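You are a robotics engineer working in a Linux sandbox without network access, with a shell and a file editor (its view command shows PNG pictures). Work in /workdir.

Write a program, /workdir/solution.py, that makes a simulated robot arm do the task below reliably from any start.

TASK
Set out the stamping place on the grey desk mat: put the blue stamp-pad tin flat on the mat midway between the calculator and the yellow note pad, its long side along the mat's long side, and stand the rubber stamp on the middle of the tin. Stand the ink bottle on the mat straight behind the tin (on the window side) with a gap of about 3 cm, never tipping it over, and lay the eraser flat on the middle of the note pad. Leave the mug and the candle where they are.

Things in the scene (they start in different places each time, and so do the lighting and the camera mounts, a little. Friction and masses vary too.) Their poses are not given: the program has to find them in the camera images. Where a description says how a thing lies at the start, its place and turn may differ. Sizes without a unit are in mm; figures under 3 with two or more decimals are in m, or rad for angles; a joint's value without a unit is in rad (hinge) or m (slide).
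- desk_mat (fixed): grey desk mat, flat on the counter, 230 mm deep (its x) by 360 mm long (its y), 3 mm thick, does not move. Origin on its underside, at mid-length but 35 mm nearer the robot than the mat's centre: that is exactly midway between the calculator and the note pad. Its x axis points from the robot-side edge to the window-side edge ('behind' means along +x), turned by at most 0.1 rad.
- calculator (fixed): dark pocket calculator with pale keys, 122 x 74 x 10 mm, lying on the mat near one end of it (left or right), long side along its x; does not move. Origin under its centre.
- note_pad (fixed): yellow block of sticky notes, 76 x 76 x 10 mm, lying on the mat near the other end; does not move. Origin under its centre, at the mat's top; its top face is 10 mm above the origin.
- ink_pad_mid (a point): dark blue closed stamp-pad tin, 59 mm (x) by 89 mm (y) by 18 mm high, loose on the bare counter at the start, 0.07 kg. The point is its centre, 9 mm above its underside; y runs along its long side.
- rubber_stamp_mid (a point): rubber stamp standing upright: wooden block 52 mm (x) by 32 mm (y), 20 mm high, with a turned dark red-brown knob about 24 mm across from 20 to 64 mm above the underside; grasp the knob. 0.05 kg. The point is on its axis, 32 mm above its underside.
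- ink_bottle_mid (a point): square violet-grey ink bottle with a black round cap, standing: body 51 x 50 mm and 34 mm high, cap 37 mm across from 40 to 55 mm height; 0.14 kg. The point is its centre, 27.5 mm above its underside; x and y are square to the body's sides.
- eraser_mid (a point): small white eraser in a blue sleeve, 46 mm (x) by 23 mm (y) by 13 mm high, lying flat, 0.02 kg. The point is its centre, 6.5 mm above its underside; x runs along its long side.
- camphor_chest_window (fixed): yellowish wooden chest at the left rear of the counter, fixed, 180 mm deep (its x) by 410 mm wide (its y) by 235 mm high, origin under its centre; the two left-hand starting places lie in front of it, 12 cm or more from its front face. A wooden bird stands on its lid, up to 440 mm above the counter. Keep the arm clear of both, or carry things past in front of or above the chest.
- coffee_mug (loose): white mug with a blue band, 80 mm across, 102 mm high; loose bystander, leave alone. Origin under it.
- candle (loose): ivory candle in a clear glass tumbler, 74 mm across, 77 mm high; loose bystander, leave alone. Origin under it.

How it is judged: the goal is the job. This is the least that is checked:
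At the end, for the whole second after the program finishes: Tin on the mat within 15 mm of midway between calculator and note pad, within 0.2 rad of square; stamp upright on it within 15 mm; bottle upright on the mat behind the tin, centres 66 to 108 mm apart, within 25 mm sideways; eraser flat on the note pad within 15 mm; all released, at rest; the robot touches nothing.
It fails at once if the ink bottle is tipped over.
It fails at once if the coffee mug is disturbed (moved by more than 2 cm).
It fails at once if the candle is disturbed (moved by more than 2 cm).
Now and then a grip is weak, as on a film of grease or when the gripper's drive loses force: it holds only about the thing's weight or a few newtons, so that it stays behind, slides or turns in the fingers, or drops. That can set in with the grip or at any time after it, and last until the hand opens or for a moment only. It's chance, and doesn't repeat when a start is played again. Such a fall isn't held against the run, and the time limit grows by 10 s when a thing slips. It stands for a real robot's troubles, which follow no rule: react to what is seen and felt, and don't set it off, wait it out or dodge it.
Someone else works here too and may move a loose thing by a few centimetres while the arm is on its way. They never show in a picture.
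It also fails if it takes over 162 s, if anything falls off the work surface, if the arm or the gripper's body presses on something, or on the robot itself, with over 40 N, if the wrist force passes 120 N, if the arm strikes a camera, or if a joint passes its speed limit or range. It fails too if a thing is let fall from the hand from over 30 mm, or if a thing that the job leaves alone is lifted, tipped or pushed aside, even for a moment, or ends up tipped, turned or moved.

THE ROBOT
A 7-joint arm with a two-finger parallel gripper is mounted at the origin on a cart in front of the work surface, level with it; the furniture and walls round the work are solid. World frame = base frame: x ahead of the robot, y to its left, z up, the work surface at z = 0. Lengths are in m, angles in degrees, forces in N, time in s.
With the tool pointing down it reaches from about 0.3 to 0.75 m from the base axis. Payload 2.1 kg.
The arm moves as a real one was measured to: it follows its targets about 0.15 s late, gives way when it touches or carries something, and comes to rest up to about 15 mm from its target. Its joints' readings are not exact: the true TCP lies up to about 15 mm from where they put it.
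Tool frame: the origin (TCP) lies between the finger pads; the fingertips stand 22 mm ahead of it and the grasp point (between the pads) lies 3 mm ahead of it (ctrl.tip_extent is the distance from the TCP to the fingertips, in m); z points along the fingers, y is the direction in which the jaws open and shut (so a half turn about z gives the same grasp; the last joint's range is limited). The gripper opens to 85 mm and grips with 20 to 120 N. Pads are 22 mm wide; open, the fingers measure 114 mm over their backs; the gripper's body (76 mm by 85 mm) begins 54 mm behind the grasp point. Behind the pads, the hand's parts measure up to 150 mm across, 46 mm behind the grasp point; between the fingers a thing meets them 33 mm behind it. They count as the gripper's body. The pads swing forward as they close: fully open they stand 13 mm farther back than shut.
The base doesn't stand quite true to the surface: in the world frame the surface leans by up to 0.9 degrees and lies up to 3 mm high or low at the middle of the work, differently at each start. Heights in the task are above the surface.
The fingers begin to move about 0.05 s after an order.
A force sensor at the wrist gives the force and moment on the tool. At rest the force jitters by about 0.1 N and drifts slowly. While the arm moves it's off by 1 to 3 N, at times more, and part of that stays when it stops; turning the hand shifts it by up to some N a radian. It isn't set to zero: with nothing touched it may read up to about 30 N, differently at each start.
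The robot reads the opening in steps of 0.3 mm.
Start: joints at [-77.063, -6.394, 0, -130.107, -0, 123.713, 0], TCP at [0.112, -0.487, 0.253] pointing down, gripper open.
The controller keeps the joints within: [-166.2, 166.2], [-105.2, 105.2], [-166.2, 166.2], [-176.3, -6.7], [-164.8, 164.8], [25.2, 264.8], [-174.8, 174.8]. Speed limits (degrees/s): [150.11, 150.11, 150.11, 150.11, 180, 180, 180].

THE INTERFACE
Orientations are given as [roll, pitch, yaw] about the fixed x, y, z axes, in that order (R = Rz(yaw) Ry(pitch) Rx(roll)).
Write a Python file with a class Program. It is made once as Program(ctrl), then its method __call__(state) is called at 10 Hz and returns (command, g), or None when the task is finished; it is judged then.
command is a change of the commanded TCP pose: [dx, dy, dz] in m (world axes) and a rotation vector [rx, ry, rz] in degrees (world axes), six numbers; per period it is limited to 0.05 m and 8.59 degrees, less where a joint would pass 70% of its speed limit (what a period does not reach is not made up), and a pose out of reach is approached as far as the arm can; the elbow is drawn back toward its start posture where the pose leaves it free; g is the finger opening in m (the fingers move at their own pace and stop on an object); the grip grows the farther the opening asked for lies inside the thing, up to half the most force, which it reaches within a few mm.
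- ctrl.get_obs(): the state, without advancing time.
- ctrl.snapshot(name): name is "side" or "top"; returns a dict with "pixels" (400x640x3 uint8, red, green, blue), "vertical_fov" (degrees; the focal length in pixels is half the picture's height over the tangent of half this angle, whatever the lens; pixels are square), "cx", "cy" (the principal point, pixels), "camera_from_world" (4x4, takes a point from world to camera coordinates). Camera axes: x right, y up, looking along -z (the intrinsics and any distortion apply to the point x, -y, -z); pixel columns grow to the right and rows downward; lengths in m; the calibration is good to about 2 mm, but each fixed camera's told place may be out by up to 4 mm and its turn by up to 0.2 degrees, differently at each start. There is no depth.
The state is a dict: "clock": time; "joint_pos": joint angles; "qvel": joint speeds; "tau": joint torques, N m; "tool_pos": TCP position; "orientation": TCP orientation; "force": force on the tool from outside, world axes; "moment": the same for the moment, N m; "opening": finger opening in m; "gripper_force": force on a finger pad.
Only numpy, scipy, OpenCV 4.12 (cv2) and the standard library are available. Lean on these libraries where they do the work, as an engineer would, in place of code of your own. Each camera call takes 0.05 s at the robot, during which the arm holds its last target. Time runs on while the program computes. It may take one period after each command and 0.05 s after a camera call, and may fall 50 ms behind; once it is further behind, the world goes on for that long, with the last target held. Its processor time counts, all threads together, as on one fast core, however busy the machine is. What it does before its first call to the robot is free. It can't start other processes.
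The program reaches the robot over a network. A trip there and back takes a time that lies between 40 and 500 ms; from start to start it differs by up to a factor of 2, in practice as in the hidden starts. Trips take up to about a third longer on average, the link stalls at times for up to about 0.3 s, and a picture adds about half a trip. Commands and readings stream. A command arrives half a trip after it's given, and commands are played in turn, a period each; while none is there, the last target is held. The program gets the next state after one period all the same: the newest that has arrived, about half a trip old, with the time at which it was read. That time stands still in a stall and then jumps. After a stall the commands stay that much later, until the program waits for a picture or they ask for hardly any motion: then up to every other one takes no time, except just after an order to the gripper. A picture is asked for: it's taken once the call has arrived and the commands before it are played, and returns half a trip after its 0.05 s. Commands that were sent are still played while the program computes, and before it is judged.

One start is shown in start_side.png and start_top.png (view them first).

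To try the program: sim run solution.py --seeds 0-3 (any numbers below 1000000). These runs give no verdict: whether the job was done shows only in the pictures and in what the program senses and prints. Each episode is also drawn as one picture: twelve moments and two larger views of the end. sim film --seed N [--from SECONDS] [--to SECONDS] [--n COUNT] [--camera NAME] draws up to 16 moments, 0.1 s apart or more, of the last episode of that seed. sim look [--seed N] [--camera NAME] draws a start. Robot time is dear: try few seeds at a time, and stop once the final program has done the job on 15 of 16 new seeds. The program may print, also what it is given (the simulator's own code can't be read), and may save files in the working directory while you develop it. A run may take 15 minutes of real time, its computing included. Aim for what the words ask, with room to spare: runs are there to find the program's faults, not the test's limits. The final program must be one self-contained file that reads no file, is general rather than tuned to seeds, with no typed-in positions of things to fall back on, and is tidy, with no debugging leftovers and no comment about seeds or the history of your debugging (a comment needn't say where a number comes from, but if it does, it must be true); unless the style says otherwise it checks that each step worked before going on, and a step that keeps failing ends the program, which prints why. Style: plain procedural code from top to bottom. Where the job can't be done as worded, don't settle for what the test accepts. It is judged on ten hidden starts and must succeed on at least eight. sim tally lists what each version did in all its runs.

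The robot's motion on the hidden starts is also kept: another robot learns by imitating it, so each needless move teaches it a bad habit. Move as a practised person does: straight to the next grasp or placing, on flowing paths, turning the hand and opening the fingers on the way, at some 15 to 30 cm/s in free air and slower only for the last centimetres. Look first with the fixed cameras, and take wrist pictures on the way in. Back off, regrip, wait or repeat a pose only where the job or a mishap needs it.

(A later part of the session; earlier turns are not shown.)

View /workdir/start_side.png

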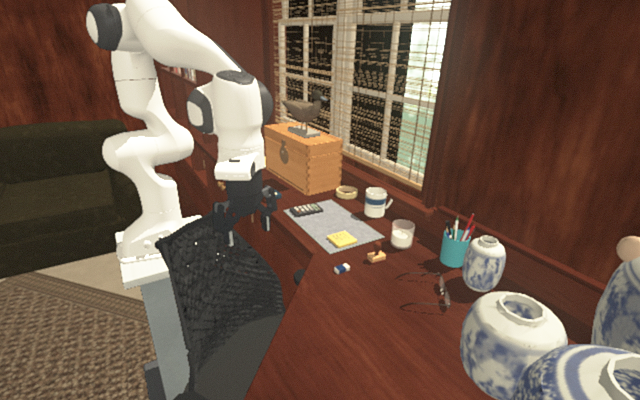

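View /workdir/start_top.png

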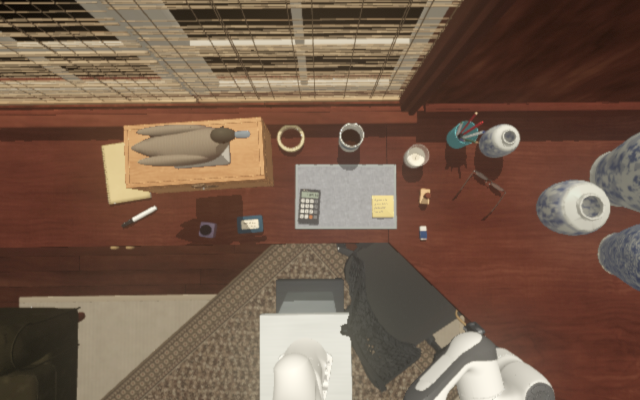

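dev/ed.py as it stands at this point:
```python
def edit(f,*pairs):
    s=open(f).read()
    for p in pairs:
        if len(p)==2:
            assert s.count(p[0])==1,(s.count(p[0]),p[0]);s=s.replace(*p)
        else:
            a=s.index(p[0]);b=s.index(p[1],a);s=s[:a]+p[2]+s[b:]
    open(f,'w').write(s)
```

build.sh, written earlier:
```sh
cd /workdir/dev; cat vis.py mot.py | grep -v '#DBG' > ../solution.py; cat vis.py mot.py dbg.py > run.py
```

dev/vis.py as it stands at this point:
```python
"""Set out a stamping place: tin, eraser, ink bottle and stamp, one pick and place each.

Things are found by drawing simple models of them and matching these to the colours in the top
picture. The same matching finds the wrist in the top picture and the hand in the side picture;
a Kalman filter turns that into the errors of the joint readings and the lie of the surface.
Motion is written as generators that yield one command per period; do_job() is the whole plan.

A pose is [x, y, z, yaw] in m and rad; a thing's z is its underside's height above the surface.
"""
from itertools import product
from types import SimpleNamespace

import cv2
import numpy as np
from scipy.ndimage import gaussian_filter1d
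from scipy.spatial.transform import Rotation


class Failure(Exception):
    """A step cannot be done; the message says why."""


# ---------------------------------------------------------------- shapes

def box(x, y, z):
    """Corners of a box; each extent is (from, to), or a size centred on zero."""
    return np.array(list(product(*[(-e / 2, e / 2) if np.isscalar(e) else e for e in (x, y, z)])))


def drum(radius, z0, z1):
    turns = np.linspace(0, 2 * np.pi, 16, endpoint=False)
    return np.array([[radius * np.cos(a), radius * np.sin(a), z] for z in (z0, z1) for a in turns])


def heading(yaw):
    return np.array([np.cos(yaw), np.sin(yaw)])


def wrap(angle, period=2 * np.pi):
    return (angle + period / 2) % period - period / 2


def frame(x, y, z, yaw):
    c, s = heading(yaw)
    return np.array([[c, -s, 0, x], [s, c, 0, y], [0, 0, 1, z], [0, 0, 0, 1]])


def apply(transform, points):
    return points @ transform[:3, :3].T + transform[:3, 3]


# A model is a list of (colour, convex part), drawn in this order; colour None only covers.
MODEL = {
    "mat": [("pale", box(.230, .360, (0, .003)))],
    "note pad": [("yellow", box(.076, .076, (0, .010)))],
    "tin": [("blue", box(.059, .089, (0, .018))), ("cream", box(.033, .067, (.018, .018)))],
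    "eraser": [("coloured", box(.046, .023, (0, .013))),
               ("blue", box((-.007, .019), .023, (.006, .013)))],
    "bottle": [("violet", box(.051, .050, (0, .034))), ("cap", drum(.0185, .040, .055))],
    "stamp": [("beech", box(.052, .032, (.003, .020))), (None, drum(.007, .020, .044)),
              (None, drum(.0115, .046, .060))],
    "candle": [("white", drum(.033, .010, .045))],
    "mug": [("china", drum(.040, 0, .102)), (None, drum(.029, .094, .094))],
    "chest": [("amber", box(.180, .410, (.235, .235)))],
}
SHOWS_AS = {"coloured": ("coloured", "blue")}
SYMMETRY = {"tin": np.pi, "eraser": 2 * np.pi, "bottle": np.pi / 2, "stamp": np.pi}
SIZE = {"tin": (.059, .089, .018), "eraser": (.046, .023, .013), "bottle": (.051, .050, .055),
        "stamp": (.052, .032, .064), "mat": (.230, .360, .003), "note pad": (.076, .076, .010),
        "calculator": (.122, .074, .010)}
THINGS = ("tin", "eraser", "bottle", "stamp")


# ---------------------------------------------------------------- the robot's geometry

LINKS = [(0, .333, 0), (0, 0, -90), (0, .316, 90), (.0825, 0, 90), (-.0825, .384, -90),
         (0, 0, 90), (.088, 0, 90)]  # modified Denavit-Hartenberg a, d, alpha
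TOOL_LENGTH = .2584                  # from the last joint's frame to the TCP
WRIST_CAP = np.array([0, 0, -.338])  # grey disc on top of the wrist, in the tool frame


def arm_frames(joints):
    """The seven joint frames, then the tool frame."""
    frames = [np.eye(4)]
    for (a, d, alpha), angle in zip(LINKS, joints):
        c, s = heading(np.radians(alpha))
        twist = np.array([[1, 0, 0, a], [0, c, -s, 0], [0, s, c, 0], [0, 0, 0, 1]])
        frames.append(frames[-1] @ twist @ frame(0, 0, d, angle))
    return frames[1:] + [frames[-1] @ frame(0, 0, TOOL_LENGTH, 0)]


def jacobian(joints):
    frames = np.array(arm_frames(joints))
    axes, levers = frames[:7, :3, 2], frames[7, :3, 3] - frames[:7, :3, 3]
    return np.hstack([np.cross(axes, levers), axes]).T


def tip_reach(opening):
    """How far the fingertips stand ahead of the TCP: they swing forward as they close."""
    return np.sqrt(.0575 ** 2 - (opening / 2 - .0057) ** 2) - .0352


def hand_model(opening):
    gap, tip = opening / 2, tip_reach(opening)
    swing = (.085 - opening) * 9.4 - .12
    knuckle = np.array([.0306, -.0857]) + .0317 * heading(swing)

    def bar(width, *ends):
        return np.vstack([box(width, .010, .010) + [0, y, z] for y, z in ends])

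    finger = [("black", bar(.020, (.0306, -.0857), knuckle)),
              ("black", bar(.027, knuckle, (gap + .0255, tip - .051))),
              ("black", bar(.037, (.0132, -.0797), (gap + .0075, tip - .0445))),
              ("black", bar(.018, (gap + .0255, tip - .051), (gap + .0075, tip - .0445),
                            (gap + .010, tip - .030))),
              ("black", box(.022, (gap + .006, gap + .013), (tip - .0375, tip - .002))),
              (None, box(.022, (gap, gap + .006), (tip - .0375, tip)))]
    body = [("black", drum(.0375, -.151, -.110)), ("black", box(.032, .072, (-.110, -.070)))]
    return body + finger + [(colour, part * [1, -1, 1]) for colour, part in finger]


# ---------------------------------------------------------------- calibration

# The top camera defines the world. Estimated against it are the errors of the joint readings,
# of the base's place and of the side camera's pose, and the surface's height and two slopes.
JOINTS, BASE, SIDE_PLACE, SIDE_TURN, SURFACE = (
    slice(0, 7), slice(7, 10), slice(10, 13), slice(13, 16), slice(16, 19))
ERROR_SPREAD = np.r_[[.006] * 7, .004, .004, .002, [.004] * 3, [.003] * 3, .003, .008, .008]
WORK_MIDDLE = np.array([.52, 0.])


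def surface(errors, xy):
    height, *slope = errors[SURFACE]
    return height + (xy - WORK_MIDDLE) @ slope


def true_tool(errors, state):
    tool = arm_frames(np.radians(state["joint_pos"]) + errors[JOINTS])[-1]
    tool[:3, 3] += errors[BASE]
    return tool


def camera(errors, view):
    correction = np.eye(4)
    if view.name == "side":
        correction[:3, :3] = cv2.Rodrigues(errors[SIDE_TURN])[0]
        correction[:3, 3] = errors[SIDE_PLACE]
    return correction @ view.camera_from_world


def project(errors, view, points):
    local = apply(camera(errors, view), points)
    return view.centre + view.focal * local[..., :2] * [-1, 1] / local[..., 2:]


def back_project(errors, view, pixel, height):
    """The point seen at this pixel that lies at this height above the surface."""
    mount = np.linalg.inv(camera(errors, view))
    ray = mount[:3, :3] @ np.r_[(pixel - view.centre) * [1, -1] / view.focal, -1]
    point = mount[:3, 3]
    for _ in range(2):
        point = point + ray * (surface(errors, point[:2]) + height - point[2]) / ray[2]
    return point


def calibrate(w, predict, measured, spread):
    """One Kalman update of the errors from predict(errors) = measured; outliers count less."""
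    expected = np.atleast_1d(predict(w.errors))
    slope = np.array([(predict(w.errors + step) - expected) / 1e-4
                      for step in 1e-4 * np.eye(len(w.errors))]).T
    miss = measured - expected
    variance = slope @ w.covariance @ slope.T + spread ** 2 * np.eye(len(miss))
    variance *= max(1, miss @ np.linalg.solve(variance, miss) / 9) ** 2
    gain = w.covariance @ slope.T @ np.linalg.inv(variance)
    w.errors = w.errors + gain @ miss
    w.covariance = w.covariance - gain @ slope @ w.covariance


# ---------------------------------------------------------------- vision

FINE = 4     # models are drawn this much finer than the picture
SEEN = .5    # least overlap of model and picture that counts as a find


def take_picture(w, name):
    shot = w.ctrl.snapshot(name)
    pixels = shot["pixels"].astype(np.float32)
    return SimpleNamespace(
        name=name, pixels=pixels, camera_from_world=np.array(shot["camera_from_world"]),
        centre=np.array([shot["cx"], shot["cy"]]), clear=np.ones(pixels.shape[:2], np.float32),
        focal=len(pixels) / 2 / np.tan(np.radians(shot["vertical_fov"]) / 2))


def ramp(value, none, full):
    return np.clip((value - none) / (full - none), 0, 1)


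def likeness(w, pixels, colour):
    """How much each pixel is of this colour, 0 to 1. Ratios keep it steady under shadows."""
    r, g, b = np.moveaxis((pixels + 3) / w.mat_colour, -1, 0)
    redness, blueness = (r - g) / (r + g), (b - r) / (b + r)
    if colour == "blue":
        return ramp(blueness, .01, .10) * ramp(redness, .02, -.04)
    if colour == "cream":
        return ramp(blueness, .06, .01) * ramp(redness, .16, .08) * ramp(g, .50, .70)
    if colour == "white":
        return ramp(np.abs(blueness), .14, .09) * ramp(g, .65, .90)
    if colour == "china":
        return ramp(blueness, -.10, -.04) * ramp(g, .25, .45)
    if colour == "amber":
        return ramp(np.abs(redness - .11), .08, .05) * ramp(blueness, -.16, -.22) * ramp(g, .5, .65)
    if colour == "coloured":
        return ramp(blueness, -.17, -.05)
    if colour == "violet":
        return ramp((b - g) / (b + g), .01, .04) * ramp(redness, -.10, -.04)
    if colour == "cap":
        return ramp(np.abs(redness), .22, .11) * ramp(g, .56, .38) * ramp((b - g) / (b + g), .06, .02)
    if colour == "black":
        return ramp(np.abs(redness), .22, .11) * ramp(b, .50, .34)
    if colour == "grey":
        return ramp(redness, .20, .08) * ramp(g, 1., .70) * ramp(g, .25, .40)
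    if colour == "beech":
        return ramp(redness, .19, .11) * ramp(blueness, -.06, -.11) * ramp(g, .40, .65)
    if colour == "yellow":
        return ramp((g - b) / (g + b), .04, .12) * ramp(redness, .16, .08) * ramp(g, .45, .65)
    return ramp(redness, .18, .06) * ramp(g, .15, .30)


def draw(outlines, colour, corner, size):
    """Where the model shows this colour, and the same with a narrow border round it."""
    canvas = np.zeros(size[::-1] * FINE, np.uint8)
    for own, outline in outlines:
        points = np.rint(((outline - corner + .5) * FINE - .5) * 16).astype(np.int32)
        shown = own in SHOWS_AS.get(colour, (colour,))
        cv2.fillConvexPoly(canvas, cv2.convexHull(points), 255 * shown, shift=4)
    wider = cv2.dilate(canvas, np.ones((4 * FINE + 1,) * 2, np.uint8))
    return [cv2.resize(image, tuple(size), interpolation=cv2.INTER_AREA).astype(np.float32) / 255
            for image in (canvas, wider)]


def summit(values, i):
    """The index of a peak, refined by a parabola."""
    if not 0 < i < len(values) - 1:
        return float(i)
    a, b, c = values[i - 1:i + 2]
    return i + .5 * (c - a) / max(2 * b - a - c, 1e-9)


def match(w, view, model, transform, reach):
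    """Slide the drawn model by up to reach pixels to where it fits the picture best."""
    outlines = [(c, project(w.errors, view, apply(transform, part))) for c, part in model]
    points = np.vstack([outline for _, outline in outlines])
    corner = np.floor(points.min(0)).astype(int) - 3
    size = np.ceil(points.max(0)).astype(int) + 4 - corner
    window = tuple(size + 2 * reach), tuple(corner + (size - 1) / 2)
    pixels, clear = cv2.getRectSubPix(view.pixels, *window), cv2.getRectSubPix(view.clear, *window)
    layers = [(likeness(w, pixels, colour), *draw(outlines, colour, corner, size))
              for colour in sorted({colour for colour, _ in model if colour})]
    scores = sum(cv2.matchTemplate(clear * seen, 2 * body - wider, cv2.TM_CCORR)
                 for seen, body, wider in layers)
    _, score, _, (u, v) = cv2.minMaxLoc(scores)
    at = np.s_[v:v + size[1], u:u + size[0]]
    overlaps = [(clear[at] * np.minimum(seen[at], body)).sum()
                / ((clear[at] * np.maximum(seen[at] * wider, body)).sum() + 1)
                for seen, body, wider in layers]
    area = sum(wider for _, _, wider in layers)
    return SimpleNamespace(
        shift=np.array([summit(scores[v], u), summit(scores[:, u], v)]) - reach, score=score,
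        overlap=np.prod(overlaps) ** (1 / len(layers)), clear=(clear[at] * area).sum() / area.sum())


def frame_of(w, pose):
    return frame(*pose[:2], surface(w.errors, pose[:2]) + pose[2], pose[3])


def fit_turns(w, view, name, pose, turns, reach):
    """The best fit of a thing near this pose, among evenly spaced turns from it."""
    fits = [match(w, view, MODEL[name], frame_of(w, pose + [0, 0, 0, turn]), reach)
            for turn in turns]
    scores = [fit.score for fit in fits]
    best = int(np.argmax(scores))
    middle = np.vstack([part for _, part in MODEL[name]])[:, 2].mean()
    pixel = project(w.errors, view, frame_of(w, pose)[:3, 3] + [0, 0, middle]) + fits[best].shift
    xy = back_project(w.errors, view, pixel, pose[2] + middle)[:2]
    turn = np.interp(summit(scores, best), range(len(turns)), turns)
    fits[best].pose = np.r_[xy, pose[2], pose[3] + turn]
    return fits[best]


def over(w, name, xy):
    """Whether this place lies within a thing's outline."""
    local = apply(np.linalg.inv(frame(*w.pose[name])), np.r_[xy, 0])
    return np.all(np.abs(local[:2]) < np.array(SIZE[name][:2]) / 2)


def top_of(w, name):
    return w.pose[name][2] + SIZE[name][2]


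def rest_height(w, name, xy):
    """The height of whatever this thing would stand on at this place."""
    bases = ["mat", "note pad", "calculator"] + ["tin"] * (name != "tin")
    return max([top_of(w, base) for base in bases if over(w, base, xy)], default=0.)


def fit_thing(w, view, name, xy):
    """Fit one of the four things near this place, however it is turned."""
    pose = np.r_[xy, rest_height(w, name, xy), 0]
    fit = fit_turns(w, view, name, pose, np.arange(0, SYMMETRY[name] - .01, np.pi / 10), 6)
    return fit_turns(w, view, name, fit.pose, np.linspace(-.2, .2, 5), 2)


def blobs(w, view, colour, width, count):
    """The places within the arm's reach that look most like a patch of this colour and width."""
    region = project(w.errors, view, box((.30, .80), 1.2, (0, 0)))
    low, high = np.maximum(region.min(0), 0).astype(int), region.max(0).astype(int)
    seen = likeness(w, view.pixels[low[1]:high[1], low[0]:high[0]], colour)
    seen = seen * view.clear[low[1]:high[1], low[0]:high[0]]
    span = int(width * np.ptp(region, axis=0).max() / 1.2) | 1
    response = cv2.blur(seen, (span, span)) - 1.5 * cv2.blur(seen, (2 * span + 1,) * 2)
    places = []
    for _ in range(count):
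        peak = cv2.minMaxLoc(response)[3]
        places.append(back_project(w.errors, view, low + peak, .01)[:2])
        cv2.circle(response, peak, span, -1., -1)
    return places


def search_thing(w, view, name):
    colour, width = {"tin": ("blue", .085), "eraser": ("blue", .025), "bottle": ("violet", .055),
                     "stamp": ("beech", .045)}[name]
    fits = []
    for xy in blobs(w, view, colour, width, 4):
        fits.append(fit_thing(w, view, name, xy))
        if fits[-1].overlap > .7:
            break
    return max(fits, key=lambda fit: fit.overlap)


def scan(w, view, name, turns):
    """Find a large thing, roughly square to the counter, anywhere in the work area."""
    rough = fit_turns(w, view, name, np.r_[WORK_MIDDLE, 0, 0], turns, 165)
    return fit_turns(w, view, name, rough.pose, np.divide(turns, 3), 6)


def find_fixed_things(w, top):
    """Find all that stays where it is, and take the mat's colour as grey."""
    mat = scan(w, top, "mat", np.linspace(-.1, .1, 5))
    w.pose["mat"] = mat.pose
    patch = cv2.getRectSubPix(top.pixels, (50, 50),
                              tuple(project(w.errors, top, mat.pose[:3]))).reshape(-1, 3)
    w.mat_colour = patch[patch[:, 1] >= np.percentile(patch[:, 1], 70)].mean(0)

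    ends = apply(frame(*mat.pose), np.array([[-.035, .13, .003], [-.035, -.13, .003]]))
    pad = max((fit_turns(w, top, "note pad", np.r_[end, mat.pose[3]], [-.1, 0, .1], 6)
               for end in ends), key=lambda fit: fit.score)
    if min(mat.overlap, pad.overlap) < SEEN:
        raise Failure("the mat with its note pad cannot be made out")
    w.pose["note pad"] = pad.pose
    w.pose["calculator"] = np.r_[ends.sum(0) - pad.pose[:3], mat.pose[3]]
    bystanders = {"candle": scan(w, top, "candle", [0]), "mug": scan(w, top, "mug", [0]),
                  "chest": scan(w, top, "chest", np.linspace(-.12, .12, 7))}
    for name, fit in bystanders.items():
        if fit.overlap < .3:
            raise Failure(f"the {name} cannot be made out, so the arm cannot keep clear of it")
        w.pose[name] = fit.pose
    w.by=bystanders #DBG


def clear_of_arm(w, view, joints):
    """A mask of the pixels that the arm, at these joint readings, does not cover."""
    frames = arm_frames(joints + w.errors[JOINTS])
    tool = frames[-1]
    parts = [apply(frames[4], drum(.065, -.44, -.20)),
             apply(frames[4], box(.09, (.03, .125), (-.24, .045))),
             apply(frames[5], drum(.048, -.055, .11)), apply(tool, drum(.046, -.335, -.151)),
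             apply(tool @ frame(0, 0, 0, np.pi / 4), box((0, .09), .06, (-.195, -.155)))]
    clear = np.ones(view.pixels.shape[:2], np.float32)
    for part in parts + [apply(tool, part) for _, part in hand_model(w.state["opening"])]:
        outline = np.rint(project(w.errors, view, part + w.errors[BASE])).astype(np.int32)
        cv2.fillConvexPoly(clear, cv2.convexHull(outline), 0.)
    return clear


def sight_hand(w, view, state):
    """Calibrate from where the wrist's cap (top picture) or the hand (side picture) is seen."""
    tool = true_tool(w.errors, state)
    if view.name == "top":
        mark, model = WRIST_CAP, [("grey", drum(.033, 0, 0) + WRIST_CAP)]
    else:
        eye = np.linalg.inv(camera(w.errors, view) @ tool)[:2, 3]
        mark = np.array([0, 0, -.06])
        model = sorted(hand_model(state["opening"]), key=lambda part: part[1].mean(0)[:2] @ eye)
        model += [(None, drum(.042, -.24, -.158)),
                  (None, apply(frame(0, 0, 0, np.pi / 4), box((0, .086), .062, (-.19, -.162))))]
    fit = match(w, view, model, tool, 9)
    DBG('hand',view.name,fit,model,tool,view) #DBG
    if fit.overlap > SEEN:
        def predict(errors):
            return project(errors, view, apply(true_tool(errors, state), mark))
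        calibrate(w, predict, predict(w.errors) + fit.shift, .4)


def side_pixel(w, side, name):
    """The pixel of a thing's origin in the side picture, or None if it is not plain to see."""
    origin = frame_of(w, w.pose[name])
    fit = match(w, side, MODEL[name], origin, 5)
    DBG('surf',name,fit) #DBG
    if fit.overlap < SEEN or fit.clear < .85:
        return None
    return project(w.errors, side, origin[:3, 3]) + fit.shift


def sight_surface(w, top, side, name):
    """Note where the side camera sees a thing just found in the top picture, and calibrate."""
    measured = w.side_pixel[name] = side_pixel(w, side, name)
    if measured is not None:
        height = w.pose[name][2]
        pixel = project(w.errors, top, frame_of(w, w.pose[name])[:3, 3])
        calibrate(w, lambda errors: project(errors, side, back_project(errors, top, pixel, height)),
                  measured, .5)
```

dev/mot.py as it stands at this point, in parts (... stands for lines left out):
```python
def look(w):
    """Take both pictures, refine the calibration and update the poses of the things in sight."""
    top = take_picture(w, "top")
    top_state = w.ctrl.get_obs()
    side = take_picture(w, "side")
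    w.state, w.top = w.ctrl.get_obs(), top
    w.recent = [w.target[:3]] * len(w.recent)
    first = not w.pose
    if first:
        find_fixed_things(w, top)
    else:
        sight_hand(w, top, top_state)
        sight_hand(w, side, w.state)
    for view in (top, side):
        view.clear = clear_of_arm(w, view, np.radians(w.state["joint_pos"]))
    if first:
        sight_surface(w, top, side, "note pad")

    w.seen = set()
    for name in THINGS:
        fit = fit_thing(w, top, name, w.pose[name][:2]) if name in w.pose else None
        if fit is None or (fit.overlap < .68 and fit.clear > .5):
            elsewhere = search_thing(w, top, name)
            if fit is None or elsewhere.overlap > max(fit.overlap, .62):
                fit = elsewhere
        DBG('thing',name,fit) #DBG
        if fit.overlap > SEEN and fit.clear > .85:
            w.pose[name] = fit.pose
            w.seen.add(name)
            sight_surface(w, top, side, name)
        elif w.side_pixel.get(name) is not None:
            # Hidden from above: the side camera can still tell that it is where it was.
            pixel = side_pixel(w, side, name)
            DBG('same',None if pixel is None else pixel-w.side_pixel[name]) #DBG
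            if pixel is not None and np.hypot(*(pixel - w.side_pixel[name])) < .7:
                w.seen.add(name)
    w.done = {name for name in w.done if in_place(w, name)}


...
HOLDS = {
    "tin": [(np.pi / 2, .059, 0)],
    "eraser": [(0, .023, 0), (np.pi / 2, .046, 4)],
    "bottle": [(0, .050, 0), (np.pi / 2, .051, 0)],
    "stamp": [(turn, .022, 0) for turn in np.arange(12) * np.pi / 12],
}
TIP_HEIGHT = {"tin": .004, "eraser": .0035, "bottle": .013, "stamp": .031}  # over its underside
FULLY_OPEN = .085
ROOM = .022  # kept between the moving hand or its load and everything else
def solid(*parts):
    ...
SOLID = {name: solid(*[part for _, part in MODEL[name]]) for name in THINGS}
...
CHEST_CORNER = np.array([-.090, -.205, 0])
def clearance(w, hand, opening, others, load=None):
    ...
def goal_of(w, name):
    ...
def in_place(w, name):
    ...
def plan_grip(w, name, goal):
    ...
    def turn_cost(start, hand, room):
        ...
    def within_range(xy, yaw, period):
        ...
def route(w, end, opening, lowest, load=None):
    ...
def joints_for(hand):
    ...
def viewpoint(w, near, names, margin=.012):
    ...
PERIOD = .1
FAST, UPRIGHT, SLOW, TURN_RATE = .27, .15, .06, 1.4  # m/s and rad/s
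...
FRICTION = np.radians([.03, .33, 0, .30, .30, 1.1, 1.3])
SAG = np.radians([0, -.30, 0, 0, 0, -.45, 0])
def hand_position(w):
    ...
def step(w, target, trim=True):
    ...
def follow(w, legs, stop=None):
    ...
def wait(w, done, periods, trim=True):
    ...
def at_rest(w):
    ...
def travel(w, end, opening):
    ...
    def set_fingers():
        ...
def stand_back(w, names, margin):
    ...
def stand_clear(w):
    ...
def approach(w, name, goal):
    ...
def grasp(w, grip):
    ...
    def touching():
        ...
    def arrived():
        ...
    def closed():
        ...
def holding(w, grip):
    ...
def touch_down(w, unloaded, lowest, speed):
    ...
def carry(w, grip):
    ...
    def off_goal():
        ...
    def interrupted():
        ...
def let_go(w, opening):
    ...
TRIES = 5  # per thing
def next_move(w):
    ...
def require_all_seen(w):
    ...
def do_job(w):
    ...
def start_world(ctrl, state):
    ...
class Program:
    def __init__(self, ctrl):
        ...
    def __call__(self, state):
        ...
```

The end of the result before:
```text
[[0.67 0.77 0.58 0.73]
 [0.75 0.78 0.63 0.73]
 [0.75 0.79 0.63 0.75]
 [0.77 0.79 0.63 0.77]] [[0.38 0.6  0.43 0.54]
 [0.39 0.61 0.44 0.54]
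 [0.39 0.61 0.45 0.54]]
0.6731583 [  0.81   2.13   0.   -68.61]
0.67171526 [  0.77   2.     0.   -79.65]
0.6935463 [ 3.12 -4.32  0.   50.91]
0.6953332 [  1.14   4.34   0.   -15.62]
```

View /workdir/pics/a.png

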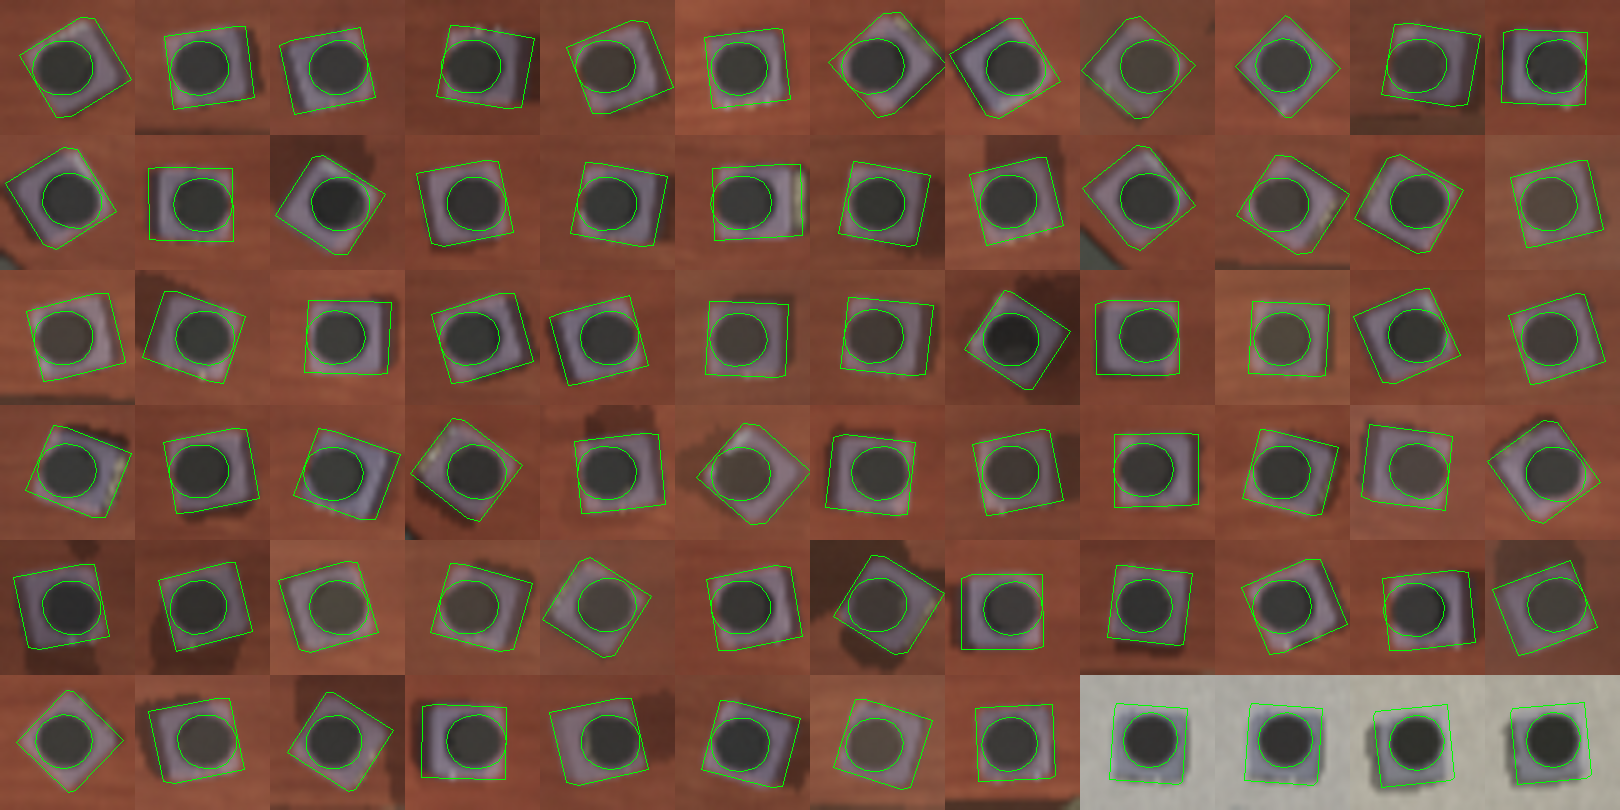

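```bash
cd /workdir/dev; python3 - <<'E'
from ed import edit
edit('vis.py',('counts as a find\n','counts as a find\nSURE = {"tin": .55, "eraser": .68, "bottle": .52, "stamp": .64}  # the same, at an unexpected place\n'))
edit('mot.py',('max(fit.overlap, .62)','max(fit.overlap, SURE[name])'))
E
sh build.sh; cd ..; rm data/r_*; sim run dev/run.py --seeds 1-4; tail -n 40 data/r_*.txt
```

```text
seed 1: ran (43.28 s, 0.7 s of it while the program computed)
  peaks (forces smoothed over 0.04 s; joint_speed as a share of its limit): {'wrist_N': 12.61, 'joint_speed': 0.39}
  printed:
    The stamping place is set out.
    40900 tin [0.5 4.3] eraser [ 0.2 -1.6] bottle [8.8 3.6] stamp [-6.3  6.8] yaw -0.011
seed 2: ran (49.28 s, 0.86 s of it while the program computed)
  peaks (forces smoothed over 0.04 s; joint_speed as a share of its limit): {'wrist_N': 23.22, 'joint_speed': 0.5}; upsets: ['ink_pad was moved 19 mm at 4.2 s']
  printed:
    The eraser was not felt to touch down.
    The stamping place is set out.
    27682 tin [4.2 9. ] eraser [5.7 1.5] bottle [5.1 4.6] stamp [-5.   6.3] yaw 0.026
seed 3: ran (61.33 s, 0.88 s of it while the program computed)
  peaks (forces smoothed over 0.04 s; joint_speed as a share of its limit): {'wrist_N': 12.25, 'joint_speed': 0.45}; upsets: ['ink_pad was moved 25 mm at 4.6 s']
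  printed:
    The tin was not felt to touch down.
    The stamping place is set out.
    35840 tin [ 2.4 -1.9] eraser [-2.1  3. ] bottle [-2.4  4.4] stamp [-3.5  1.3] yaw 0.029
seed 4: ran (59.23 s, 1.09 s of it while the program computed)
  peaks (forces smoothed over 0.04 s; joint_speed as a share of its limit): {'wrist_N': 10.38, 'joint_speed': 0.55}
  printed:
    The stamping place is set out.
    35778 tin [0.2 2.2] eraser [-3.   4.2] bottle [-4.9  5.6] stamp [1.1 3. ] yaw -0.019
seed 1 drawn, picture: /workdir/pics/film_17_1.png
seed 2 drawn, picture: /workdir/pics/film_17_2.png
seed 3 drawn, picture: /workdir/pics/film_17_3.png
seed 4 drawn, picture: /workdir/pics/film_17_4.png
4 run
==> data/r_27682.txt <==
[-0.9 -1. ] 0.94/1.0| tin 0.85/1.00[-0.3 -0.1] 0.66/0.6| era 0.80/1.00[-0.4  1.3] 0.64/1.0| bot 0.72/1.00[5. 4.] 0.00/0.1| sta 0.85/1.00[-0.2 -0.3] 0.70/1.0 cpu 0.29
5.1 top [ 0.2 -1.4] 0.70 | side [-1.7  0.8] 0.71 || tin 0.84/1.00[ 0.2 -0.2] 0.64/1.0| era 0.79/1.00[-0.2  0.4] 0.66/1.0| bot 0.72/1.00[-3.5 -1. ] 0.17/0.4| sta 0.84/1.00[ 0.1 -0.2] 0.70/1.0 cpu 0.08
8.0 arrive tin [496.   95.1  21.1  -6.2] [ 1.3 -0.9  1.3] F 0.4 room 61 mis [ 2.4 -0.1  5.3]
8.5 closed 57.6 67N [1.8 0.7 0.5]
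11.9 placed [ 0.6  1.2 -0.2] F 4.3 op 57.6 yaw 1.2
14.8 top [-0.5  0.6] 0.87 | side [ 0.6 -1.8] 0.74 || tin 0.86/0.94 <<seen-hand [4.2 7.3] jaw [ 1.  -0.1] >>[0.2 0.1] 0.74/1.0| era 0.00/0.00[-0.1  0.3] 0.66/1.0same [ 0. -0.]| bot 0.73/1.00[ 0.3 -0.6] 0.53/1.0| sta 0.32/0.28[ 0.  -0.1] 0.67/1.0same [-0.  0.] cpu 0.08
17.2 arrive eraser [ 603.5 -382.4   25.5  -76.5] [ 3.  -2.2 -0.9] F 0.3 room 11 mis [-0.1 -3.5  0.8]
17.8 closed 21.4 59N [ 1.2 -1.9 -2.8]
22.6 placed [ 4.1 -1.3 -3.4] F 2.4 op 21.4 yaw -0.3
26.9 top [ 0.7 -0.2] 0.81 | side [-1.3  0.7] 0.69 || tin 0.85/1.00[0.1 0.2] 0.73/1.0| era 0.73/1.00 <<seen-hand [1.5 2.7] jaw [ 1.  -0.1] >>[-0.  -0.2] 0.55/1.0| bot 0.00/0.00[ 0.7 -0.3] 0.48/1.0same None| sta 0.86/1.00[-0.2 -0.2] 0.70/1.0 cpu 0.10
28.6 top [-0.9  0.2] 0.80 | side [-0.4  0.2] 0.69 || tin 0.85/1.00[0.1 0.2] 0.72/1.0| era 0.73/1.00[ 0.  -0.3] 0.55/1.0| bot 0.73/1.00[ 0.7 -0.4] 0.52/1.0| sta 0.86/1.00[-0.2 -0.1] 0.70/1.0 cpu 0.11
30.9 arrive bottle [482.3 420.4  31.8  -6.5] [-1.3 -1.8  1.2] F -0.1 room 32 mis [ 2.8 -1.4 10.7]
31.4 closed 48.5 66N [2.6 2.8 2. ]
35.8 placed [-0.3  1.   3. ] F 5.9 op 48.5 yaw 0.3
39.6 top [-1.3 -0.2] 0.90 | side [ 0.7 -0.1] 0.73 || tin 0.85/1.00[0.1 0.3] 0.73/1.0| era 0.73/1.00[-0.1 -0.2] 0.57/1.0| bot 0.69/1.00 <<seen-hand [4.8 4.5] jaw [0.1 1. ] >>[ 0.3 -0.5] 0.66/1.0| sta 0.00/0.00[-0.3 -0.1] 0.70/1.0same [-0.  0.] cpu 0.08
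41.0 arrive stamp [ 442.5 -506.4   53.1  -12. ] [-0.7  1.4  1. ] F 0.5 room 32 mis [-4.8 -5.8  3. ]
41.5 closed 20.0 59N [-0.1  0.5  0.5]
45.2 placed [-2.   0.4  2. ] F 4.3 op 20.0 yaw -0.1
47.8 top [ 1.2 -0.5] 0.87 | side [ 0.2 -0.3] 0.74 || tin 0.66/1.00[0.3 0.2] 0.48/1.0| era 0.73/1.00[ 0.7 -0.1] 0.48/0.6| bot 0.69/1.00[ 0.5 -0.4] 0.65/1.0| sta 0.75/1.00 <<seen-hand [-3.6  6.7] jaw [ 1.  -0.1] >>[-1.1 -1.6] 0.60/0.9 cpu 0.15

==> data/r_35778.txt <==
[ 0.8 -0.7] 0.91/1.0| tin 0.80/1.00[ 1.1 -0.6] 0.77/1.0| era 0.84/1.00[0.4 0.4] 0.67/1.0| bot 0.65/1.00[-5. -5.] 0.00/0.0| sta 0.84/1.00[-3. -2.] 0.00/0.0 cpu 0.25
3.8 top [-3.3  1.2] 0.88 | side [0.8 1.8] 0.76 || tin 0.00/0.07[-0.1 -0.4] 0.70/0.8same None| era 0.83/1.00[-2.5  0. ] 0.15/0.4| bot 0.65/1.00[-0.4 -0.5] 0.43/1.0| sta 0.83/1.00[-1.1 -0.8] 0.40/1.0 cpu 0.12
6.1 top [-0.1 -0.2] 0.89 | side [ 0.4 -0.3] 0.78 || tin 0.80/1.00[-0.1 -0.2] 0.80/1.0| era 0.84/1.00[-0.   0.2] 0.69/1.0| bot 0.65/1.00[-0.4 -0.5] 0.49/0.6| sta 0.84/1.00[1. 4.] 0.00/0.0 cpu 0.13
8.9 arrive tin [ 411.2 -504.7   21.1  -13.8] [-0.5 -0.5  2. ] F 0.4 room 87 mis [ 3.5 -6.5  9.4]
9.4 closed 58.0 68N [ 0.5 -1.9  0.9]
13.2 placed [ 0.2 -1.7  1.6] F 3.3 op 58.0 yaw 0.3
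16.1 top [0.8 0.7] 0.90 | side [-0.5 -0.2] 0.73 || tin 0.84/1.00 <<seen-hand [-1.   3.9] jaw [ 1.  -0.1] >>[-0.7  0. ] 0.61/1.0| era 0.00/0.59[-0.3  0.6] 0.67/1.0same [-0.5  0.4]| bot 0.65/1.00[-0.2 -0.6] 0.43/1.0| sta 0.84/1.00[-0.8 -0.7] 0.43/1.0 cpu 0.23
18.1 arrive eraser [ 491.3 -352.8   25.5   -2.4] [ 1.6 -1.5  0.2] F 0.4 room 29 mis [ 5.2 -5.8  8.2]
18.6 closed 21.0 59N [ 2.1 -1.5 -0.4]
22.4 placed [ 0.2 -0.8 -1.1] F 3.0 op 21.0 yaw -0.0
26.0 top [ 0.3 -0.9] 0.88 | side [-1.9 -0.5] 0.79 || tin 0.84/1.00[-0.4  0.4] 0.58/1.0| era 0.76/1.00 <<seen-hand [-3.1  5. ] jaw [0.1 1. ] >>[-0.2 -0.1] 0.60/1.0| bot 0.66/1.00[ 0.6 -0.5] 0.41/1.0| sta 0.84/1.00[-0.1 -0.7] 0.40/1.0 cpu 0.13
28.6 arrive bottle [448.1 431.4  31.8 -48.4] [1.6 0.2 1.7] F 0.1 room 43 mis [ 7.1 -1.5  5.8]
29.1 closed 48.8 64N [2.2 0.7 0.3]
34.5 placed [ 5.2  1.6 -0.7] F 4.0 op 48.8 yaw 0.5
38.1 top [ 3.  -3.1] 0.85 | side [-0.3  0.8] 0.76 || tin 0.84/1.00[-0.1  0.2] 0.58/1.0| era 0.76/1.00[-0.1 -0.2] 0.59/1.0| bot 0.63/1.00 <<seen-hand [8.9 3.9] jaw [0.1 1. ] >>[ 0.3 -0.2] 0.59/1.0| sta 0.83/1.00[-0.2 -0.7] 0.44/1.0 cpu 0.12
41.2 top [0.4 0.3] 0.87 | side [-0.5  0.7] 0.78 || tin 0.00/0.29[-0.2  0.3] 0.61/1.0same [-0.   0.1]| era 0.00/0.00[-0.1  0.1] 0.60/1.0same [0.1 0.2]| bot 0.00/0.00[ 0.1 -0. ] 0.63/1.0same [-0.2  0.1]| sta 0.84/1.00[-0.2 -0.8] 0.41/1.0 cpu 0.09
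42.7 arrive bottle [641.2 -97.6  35.   -2.1] [1.5 0.1 1.5] F 0.5 room 41 mis [ 7.  -5.5  9.1]
43.2 closed 48.8 64N [4.7 0.3 1.8]
45.4 placed [-1.2  1.   1.9] F 3.2 op 48.8 yaw -0.1
49.0 top [-0.5 -0.9] 0.85 | side [-0.3  0.5] 0.76 || tin 0.84/1.00[-0.1  0.2] 0.58/1.0| era 0.76/1.00[-0.1 -0.2] 0.59/1.0| bot 0.62/1.00 <<seen-hand [-3.   4.6] jaw [0.1 1. ] >>[0.5 0. ] 0.59/1.0| sta 0.82/1.00[-0.2 -0.8] 0.44/1.0 cpu 0.14
51.2 arrive stamp [446.  295.9  53.1  -7.9] [-0.9 -0.4  1.7] F -0.5 room 26 mis [ 8.1 -2.4  7.5]
51.7 closed 20.0 58N [ 1.9 -0.4  1.6]
55.4 placed [-2.7  0.4  1.2] F 3.4 op 20.0 yaw 0.4
57.8 top [-0.  -0.2] 0.86 | side [ 0.2 -0.1] 0.76 || tin 0.70/1.00[0.2 0.2] 0.35/1.0| era 0.76/1.00[-0.1 -0.2] 0.59/1.0| bot 0.62/1.00[ 0.4 -0.2] 0.58/1.0| sta 0.83/1.00 <<seen-hand [4.7 2.6] jaw [-0.8  0.6] >>[ 0.  -2.1] 0.51/1.0 cpu 0.13

==> data/r_35840.txt <==
[0.4 0.7] 0.88/1.0| tin 0.81/1.00[-4. -5.] 0.00/0.0| era 0.84/1.00[-0.7  1. ] 0.76/1.0| bot 0.69/1.00[-0.6 -1.3] 0.57/1.0| sta 0.87/1.00[5. 5.] 0.00/0.1 cpu 0.29
6.3 top [ 1.8 -0.4] 0.87 | side [-0.9  0.8] 0.75 || tin 0.82/1.00[0.5 0.3] 0.66/1.0| era 0.83/1.00[0.  0.7] 0.78/1.0| bot 0.69/1.00[-0.1 -1. ] 0.58/1.0| sta 0.87/1.00[ 0.4 -0.6] 0.48/1.0 cpu 0.08
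9.1 arrive tin [451.6 361.8  21.1 -97.6] [1.7 0.1 0.6] F -0.3 room 57 mis [2.8 4.7 3.3]
9.7 closed 58.0 66N [ 1.6  2.1 -0.3]
15.1 placed [ 8.   0.7 -3.9] F 1.9 op 59.3 yaw 0.6
18.3 top [-0.5 -1.1] 0.89 | side [ 0.5 -1.2] 0.73 || tin 0.83/1.00 <<seen-hand [3.  1.4] jaw [1. 0.] >>[-0.1  0.3] 0.65/1.0| era 0.00/0.00[-0.   0.7] 0.77/1.0same [-0.1  0. ]| bot 0.69/1.00[ 0.2 -0.6] 0.56/1.0| sta 0.86/1.00[ 0.4 -0.6] 0.47/1.0 cpu 0.09
20.6 top [-0.2  0.1] 0.88 | side [-0.1 -0.5] 0.77 || tin 0.00/0.04[0.7 0.8] 0.58/1.0same [0.8 0.4]| era 0.84/1.00[-0.   0.7] 0.79/1.0| bot 0.69/1.00[ 0.1 -0.8] 0.57/1.0| sta 0.86/1.00[ 0.6 -0.6] 0.49/1.0 cpu 0.07
22.6 top [ 0.  -0.1] 0.84 | side [ 0.2 -0.3] 0.77 || tin 0.83/1.00[-0.2  0.4] 0.64/1.0| era 0.84/1.00[-0.   0.6] 0.78/1.0| bot 0.69/1.00[-0.  -0.7] 0.57/1.0| sta 0.86/1.00[ 3. -1.] 0.00/0.0 cpu 0.08
25.5 arrive tin [ 529.9 -139.1   24.1  -89.9] [0.4 0.2 1.6] F 0.0 room 107 mis [0.9 0.3 1.2]
26.0 closed 57.6 67N [0.7 0.2 1.2]
28.6 placed [ 3.1 -1.3  0.6] F 3.4 op 58.0 yaw 0.3
31.5 top [0.2 0.2] 0.90 | side [-0.  -0.2] 0.73 || tin 0.83/1.00 <<seen-hand [-0.3 -0.7] jaw [1. 0.] >>[-0.1  0.3] 0.65/1.0| era 0.00/0.17[-0.1  0.5] 0.72/0.9same [-0.1 -0. ]| bot 0.69/1.00[ 0.2 -0.7] 0.55/1.0| sta 0.87/1.00[ 0.6 -0.6] 0.46/1.0 cpu 0.10
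33.4 arrive eraser [ 439.2 -411.5   25.5  -32.6] [ 0.8 -1.2  1.7] F 0.2 room 49 mis [-0.6 -0.6 -0.6]
33.9 closed 21.0 59N [ 0.9 -1.6 -0.4]
37.7 placed [ 0.3 -0.7  0.2] F 5.6 op 21.0 yaw -0.3
41.3 top [-0.3  0.3] 0.88 | side [-0.3  0.3] 0.79 || tin 0.83/1.00[-0.1  0.3] 0.66/1.0| era 0.76/1.00 <<seen-hand [-2.4  3.7] jaw [-0.  1.] >>[ 0.  -0.1] 0.59/1.0| bot 0.00/0.00[-0.2 -0.1] 0.55/1.0same [-0.4  0.5]| sta 0.84/1.00[ 0.5 -0.6] 0.45/1.0 cpu 0.09
43.7 arrive bottle [ 565.5 -413.6   32.    11.2] [ 3.2 -2.   0. ] F 0.3 room 42 mis [-0.4 -0.6  2.7]
44.2 closed 49.2 62N [ 2.8 -1.5 -0.2]
48.1 placed [ 2.8 -0.9 -0.5] F 3.5 op 49.2 yaw -0.2
51.5 top [ 0.2 -0.2] 0.82 | side [0.  0.8] 0.74 || tin 0.83/1.00[-0.1  0.3] 0.65/1.0| era 0.76/1.00[ 0.  -0.2] 0.58/1.0| bot 0.62/1.00 <<seen-hand [-5.5  5.3] jaw [-0.  1.] >>[ 0.7 -0.6] 0.54/1.0| sta 0.85/1.00[ 0.4 -0.6] 0.49/1.0 cpu 0.14
53.7 arrive stamp [474.4 186.4  53.1   1.1] [-0.5 -0.1  2.1] F 0.1 room 26 mis [2.1 2.1 0.5]
54.2 closed 20.0 58N [ 2.2 -0.6  2.3]
57.5 placed [-1.4  0.7  1.6] F 4.3 op 20.0 yaw 1.1
59.8 top [ 0.2 -0.1] 0.86 | side [ 0.6 -0.4] 0.78 || tin 0.66/1.00[0.2 0.2] 0.36/1.0| era 0.77/1.00[ 0.  -0.1] 0.59/0.9| bot 0.63/1.00[ 0.8 -0.6] 0.54/1.0| sta 0.80/1.00 <<seen-hand [-2.5  0.7] jaw [0.8 0.5] >>[ 0.1 -1.2] 0.48/1.0 cpu 0.22

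==> data/r_40900.txt <==
[2.4 0.5] 0.88/1.0| tin 0.83/1.00[ 0.2 -0.2] 0.82/1.0| era 0.84/1.00[1.7 0.3] 0.40/0.6| bot 0.69/1.00[3.9 5. ] 0.21/0.5| sta 0.82/1.00[-0.2 -0.5] 0.59/1.0 cpu 0.23
3.8 top [-3.7 -0. ] 0.93 | side [-0.1  1. ] 0.71 || tin 0.70/0.13[0.2 0.1] 0.81/0.9same [0.2 0. ]| era 0.84/1.00[0.  0.1] 0.74/1.0| bot 0.69/1.00[-0.2 -0.8] 0.51/1.0| sta 0.83/1.00[-0.1 -0.3] 0.58/1.0 cpu 0.09
5.7 arrive tin [ 413.  -416.8   21.1  -38.7] [ 1.2 -1.   1. ] F 0.6 room 54 mis [ 1.9 -9.1  5.7]
6.2 closed 58.0 68N [ 1.7 -1.3 -0.1]
9.7 placed [ 0.5 -0.8 -1. ] F 4.4 op 58.0 yaw 0.5
13.0 top [ 0.6 -0.5] 0.89 | side [-1.1  0.3] 0.72 || tin 0.85/1.00 <<seen-hand [0.6 4.7] jaw [1.  0.1] >>[0.3 0.7] 0.69/1.0| era 0.45/0.40[0.2 0.3] 0.67/1.0same [-0.   0.1]| bot 0.00/0.16[-0.1 -0.5] 0.52/0.9same [-0.1  0.1]| sta 0.81/1.00[-0.1 -0.3] 0.58/1.0 cpu 0.08
14.9 arrive eraser [ 458.   269.6   23.1 -106.9] [1.9 0.3 1.2] F 0.1 room 35 mis [ 7.3 -4.3  5.4]
15.4 closed 43.4 61N [2.3 0.5 0.1]
18.6 placed [-0.7 -1.  -0.6] F 7.6 op 43.4 yaw 0.6
21.9 top [0.8 0. ] 0.89 | side [-0.7 -0.6] 0.75 || tin 0.85/1.00[0.3 0.6] 0.69/1.0| era 0.73/1.00 <<seen-hand [ 0.9 -0.6] jaw [1.  0.1] >>[ 0.6 -0.1] 0.53/1.0| bot 0.00/0.29[ 0.1 -0.3] 0.53/1.0same [0.  0.4]| sta 0.80/1.00[-0.1 -0.2] 0.58/1.0 cpu 0.07
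24.3 arrive bottle [488.  353.4  31.8 -62.6] [ 2.6  0.8 -0.8] F 0.2 room 28 mis [ 8.5 -4.1  4.5]
24.8 closed 48.8 65N [ 1.4  0.6 -1.1]
29.3 placed [-1.  -0.7 -4. ] F 5.2 op 48.8 yaw 0.5
32.3 top [0.2 1.1] 0.93 | side [ 0.1 -0.8] 0.78 || tin 0.85/1.00[0.2 0.6] 0.69/1.0| era 0.73/1.00[ 0.6 -0.1] 0.52/1.0| bot 0.71/1.00 <<seen-hand [9.2 4.8] jaw [-0.1  1. ] >>[-0.2  0.2] 0.59/1.0| sta 0.00/0.00[0. 0.] 0.49/1.0same None cpu 0.08
33.8 top [ 0.2 -0.2] 0.92 | side [ 0.3 -0.5] 0.76 || tin 0.86/1.00[0.2 0.5] 0.70/0.7| era 0.73/1.00[ 0.5 -0.1] 0.53/1.0| bot 0.71/1.00[0.5 1.5] 0.00/0.0| sta 0.82/1.00[-0.3 -0.3] 0.59/1.0 cpu 0.09
36.0 arrive stamp [ 545.7 -400.6   53.1   10.7] [-0.6  0.9  1.9] F 0.7 room 33 mis [  1.9 -10.    6.1]
36.5 closed 20.0 59N [ 1.7 -0.9  2.3]
39.7 placed [-1.7  1.8  2.4] F 4.7 op 20.0 yaw -0.4
41.8 top [ 0.1 -0.3] 0.92 | side [-0.   0.1] 0.74 || tin 0.66/1.00[0.  0.4] 0.45/1.0| era 0.74/1.00[0.1 0.2] 0.35/0.6| bot 0.71/1.00[0.  0.2] 0.59/1.0| sta 0.82/1.00 <<seen-hand [-5.2  5.6] jaw [0.4 0.9] >>[ 0.1 -1. ] 0.50/1.0 cpu 0.16
```

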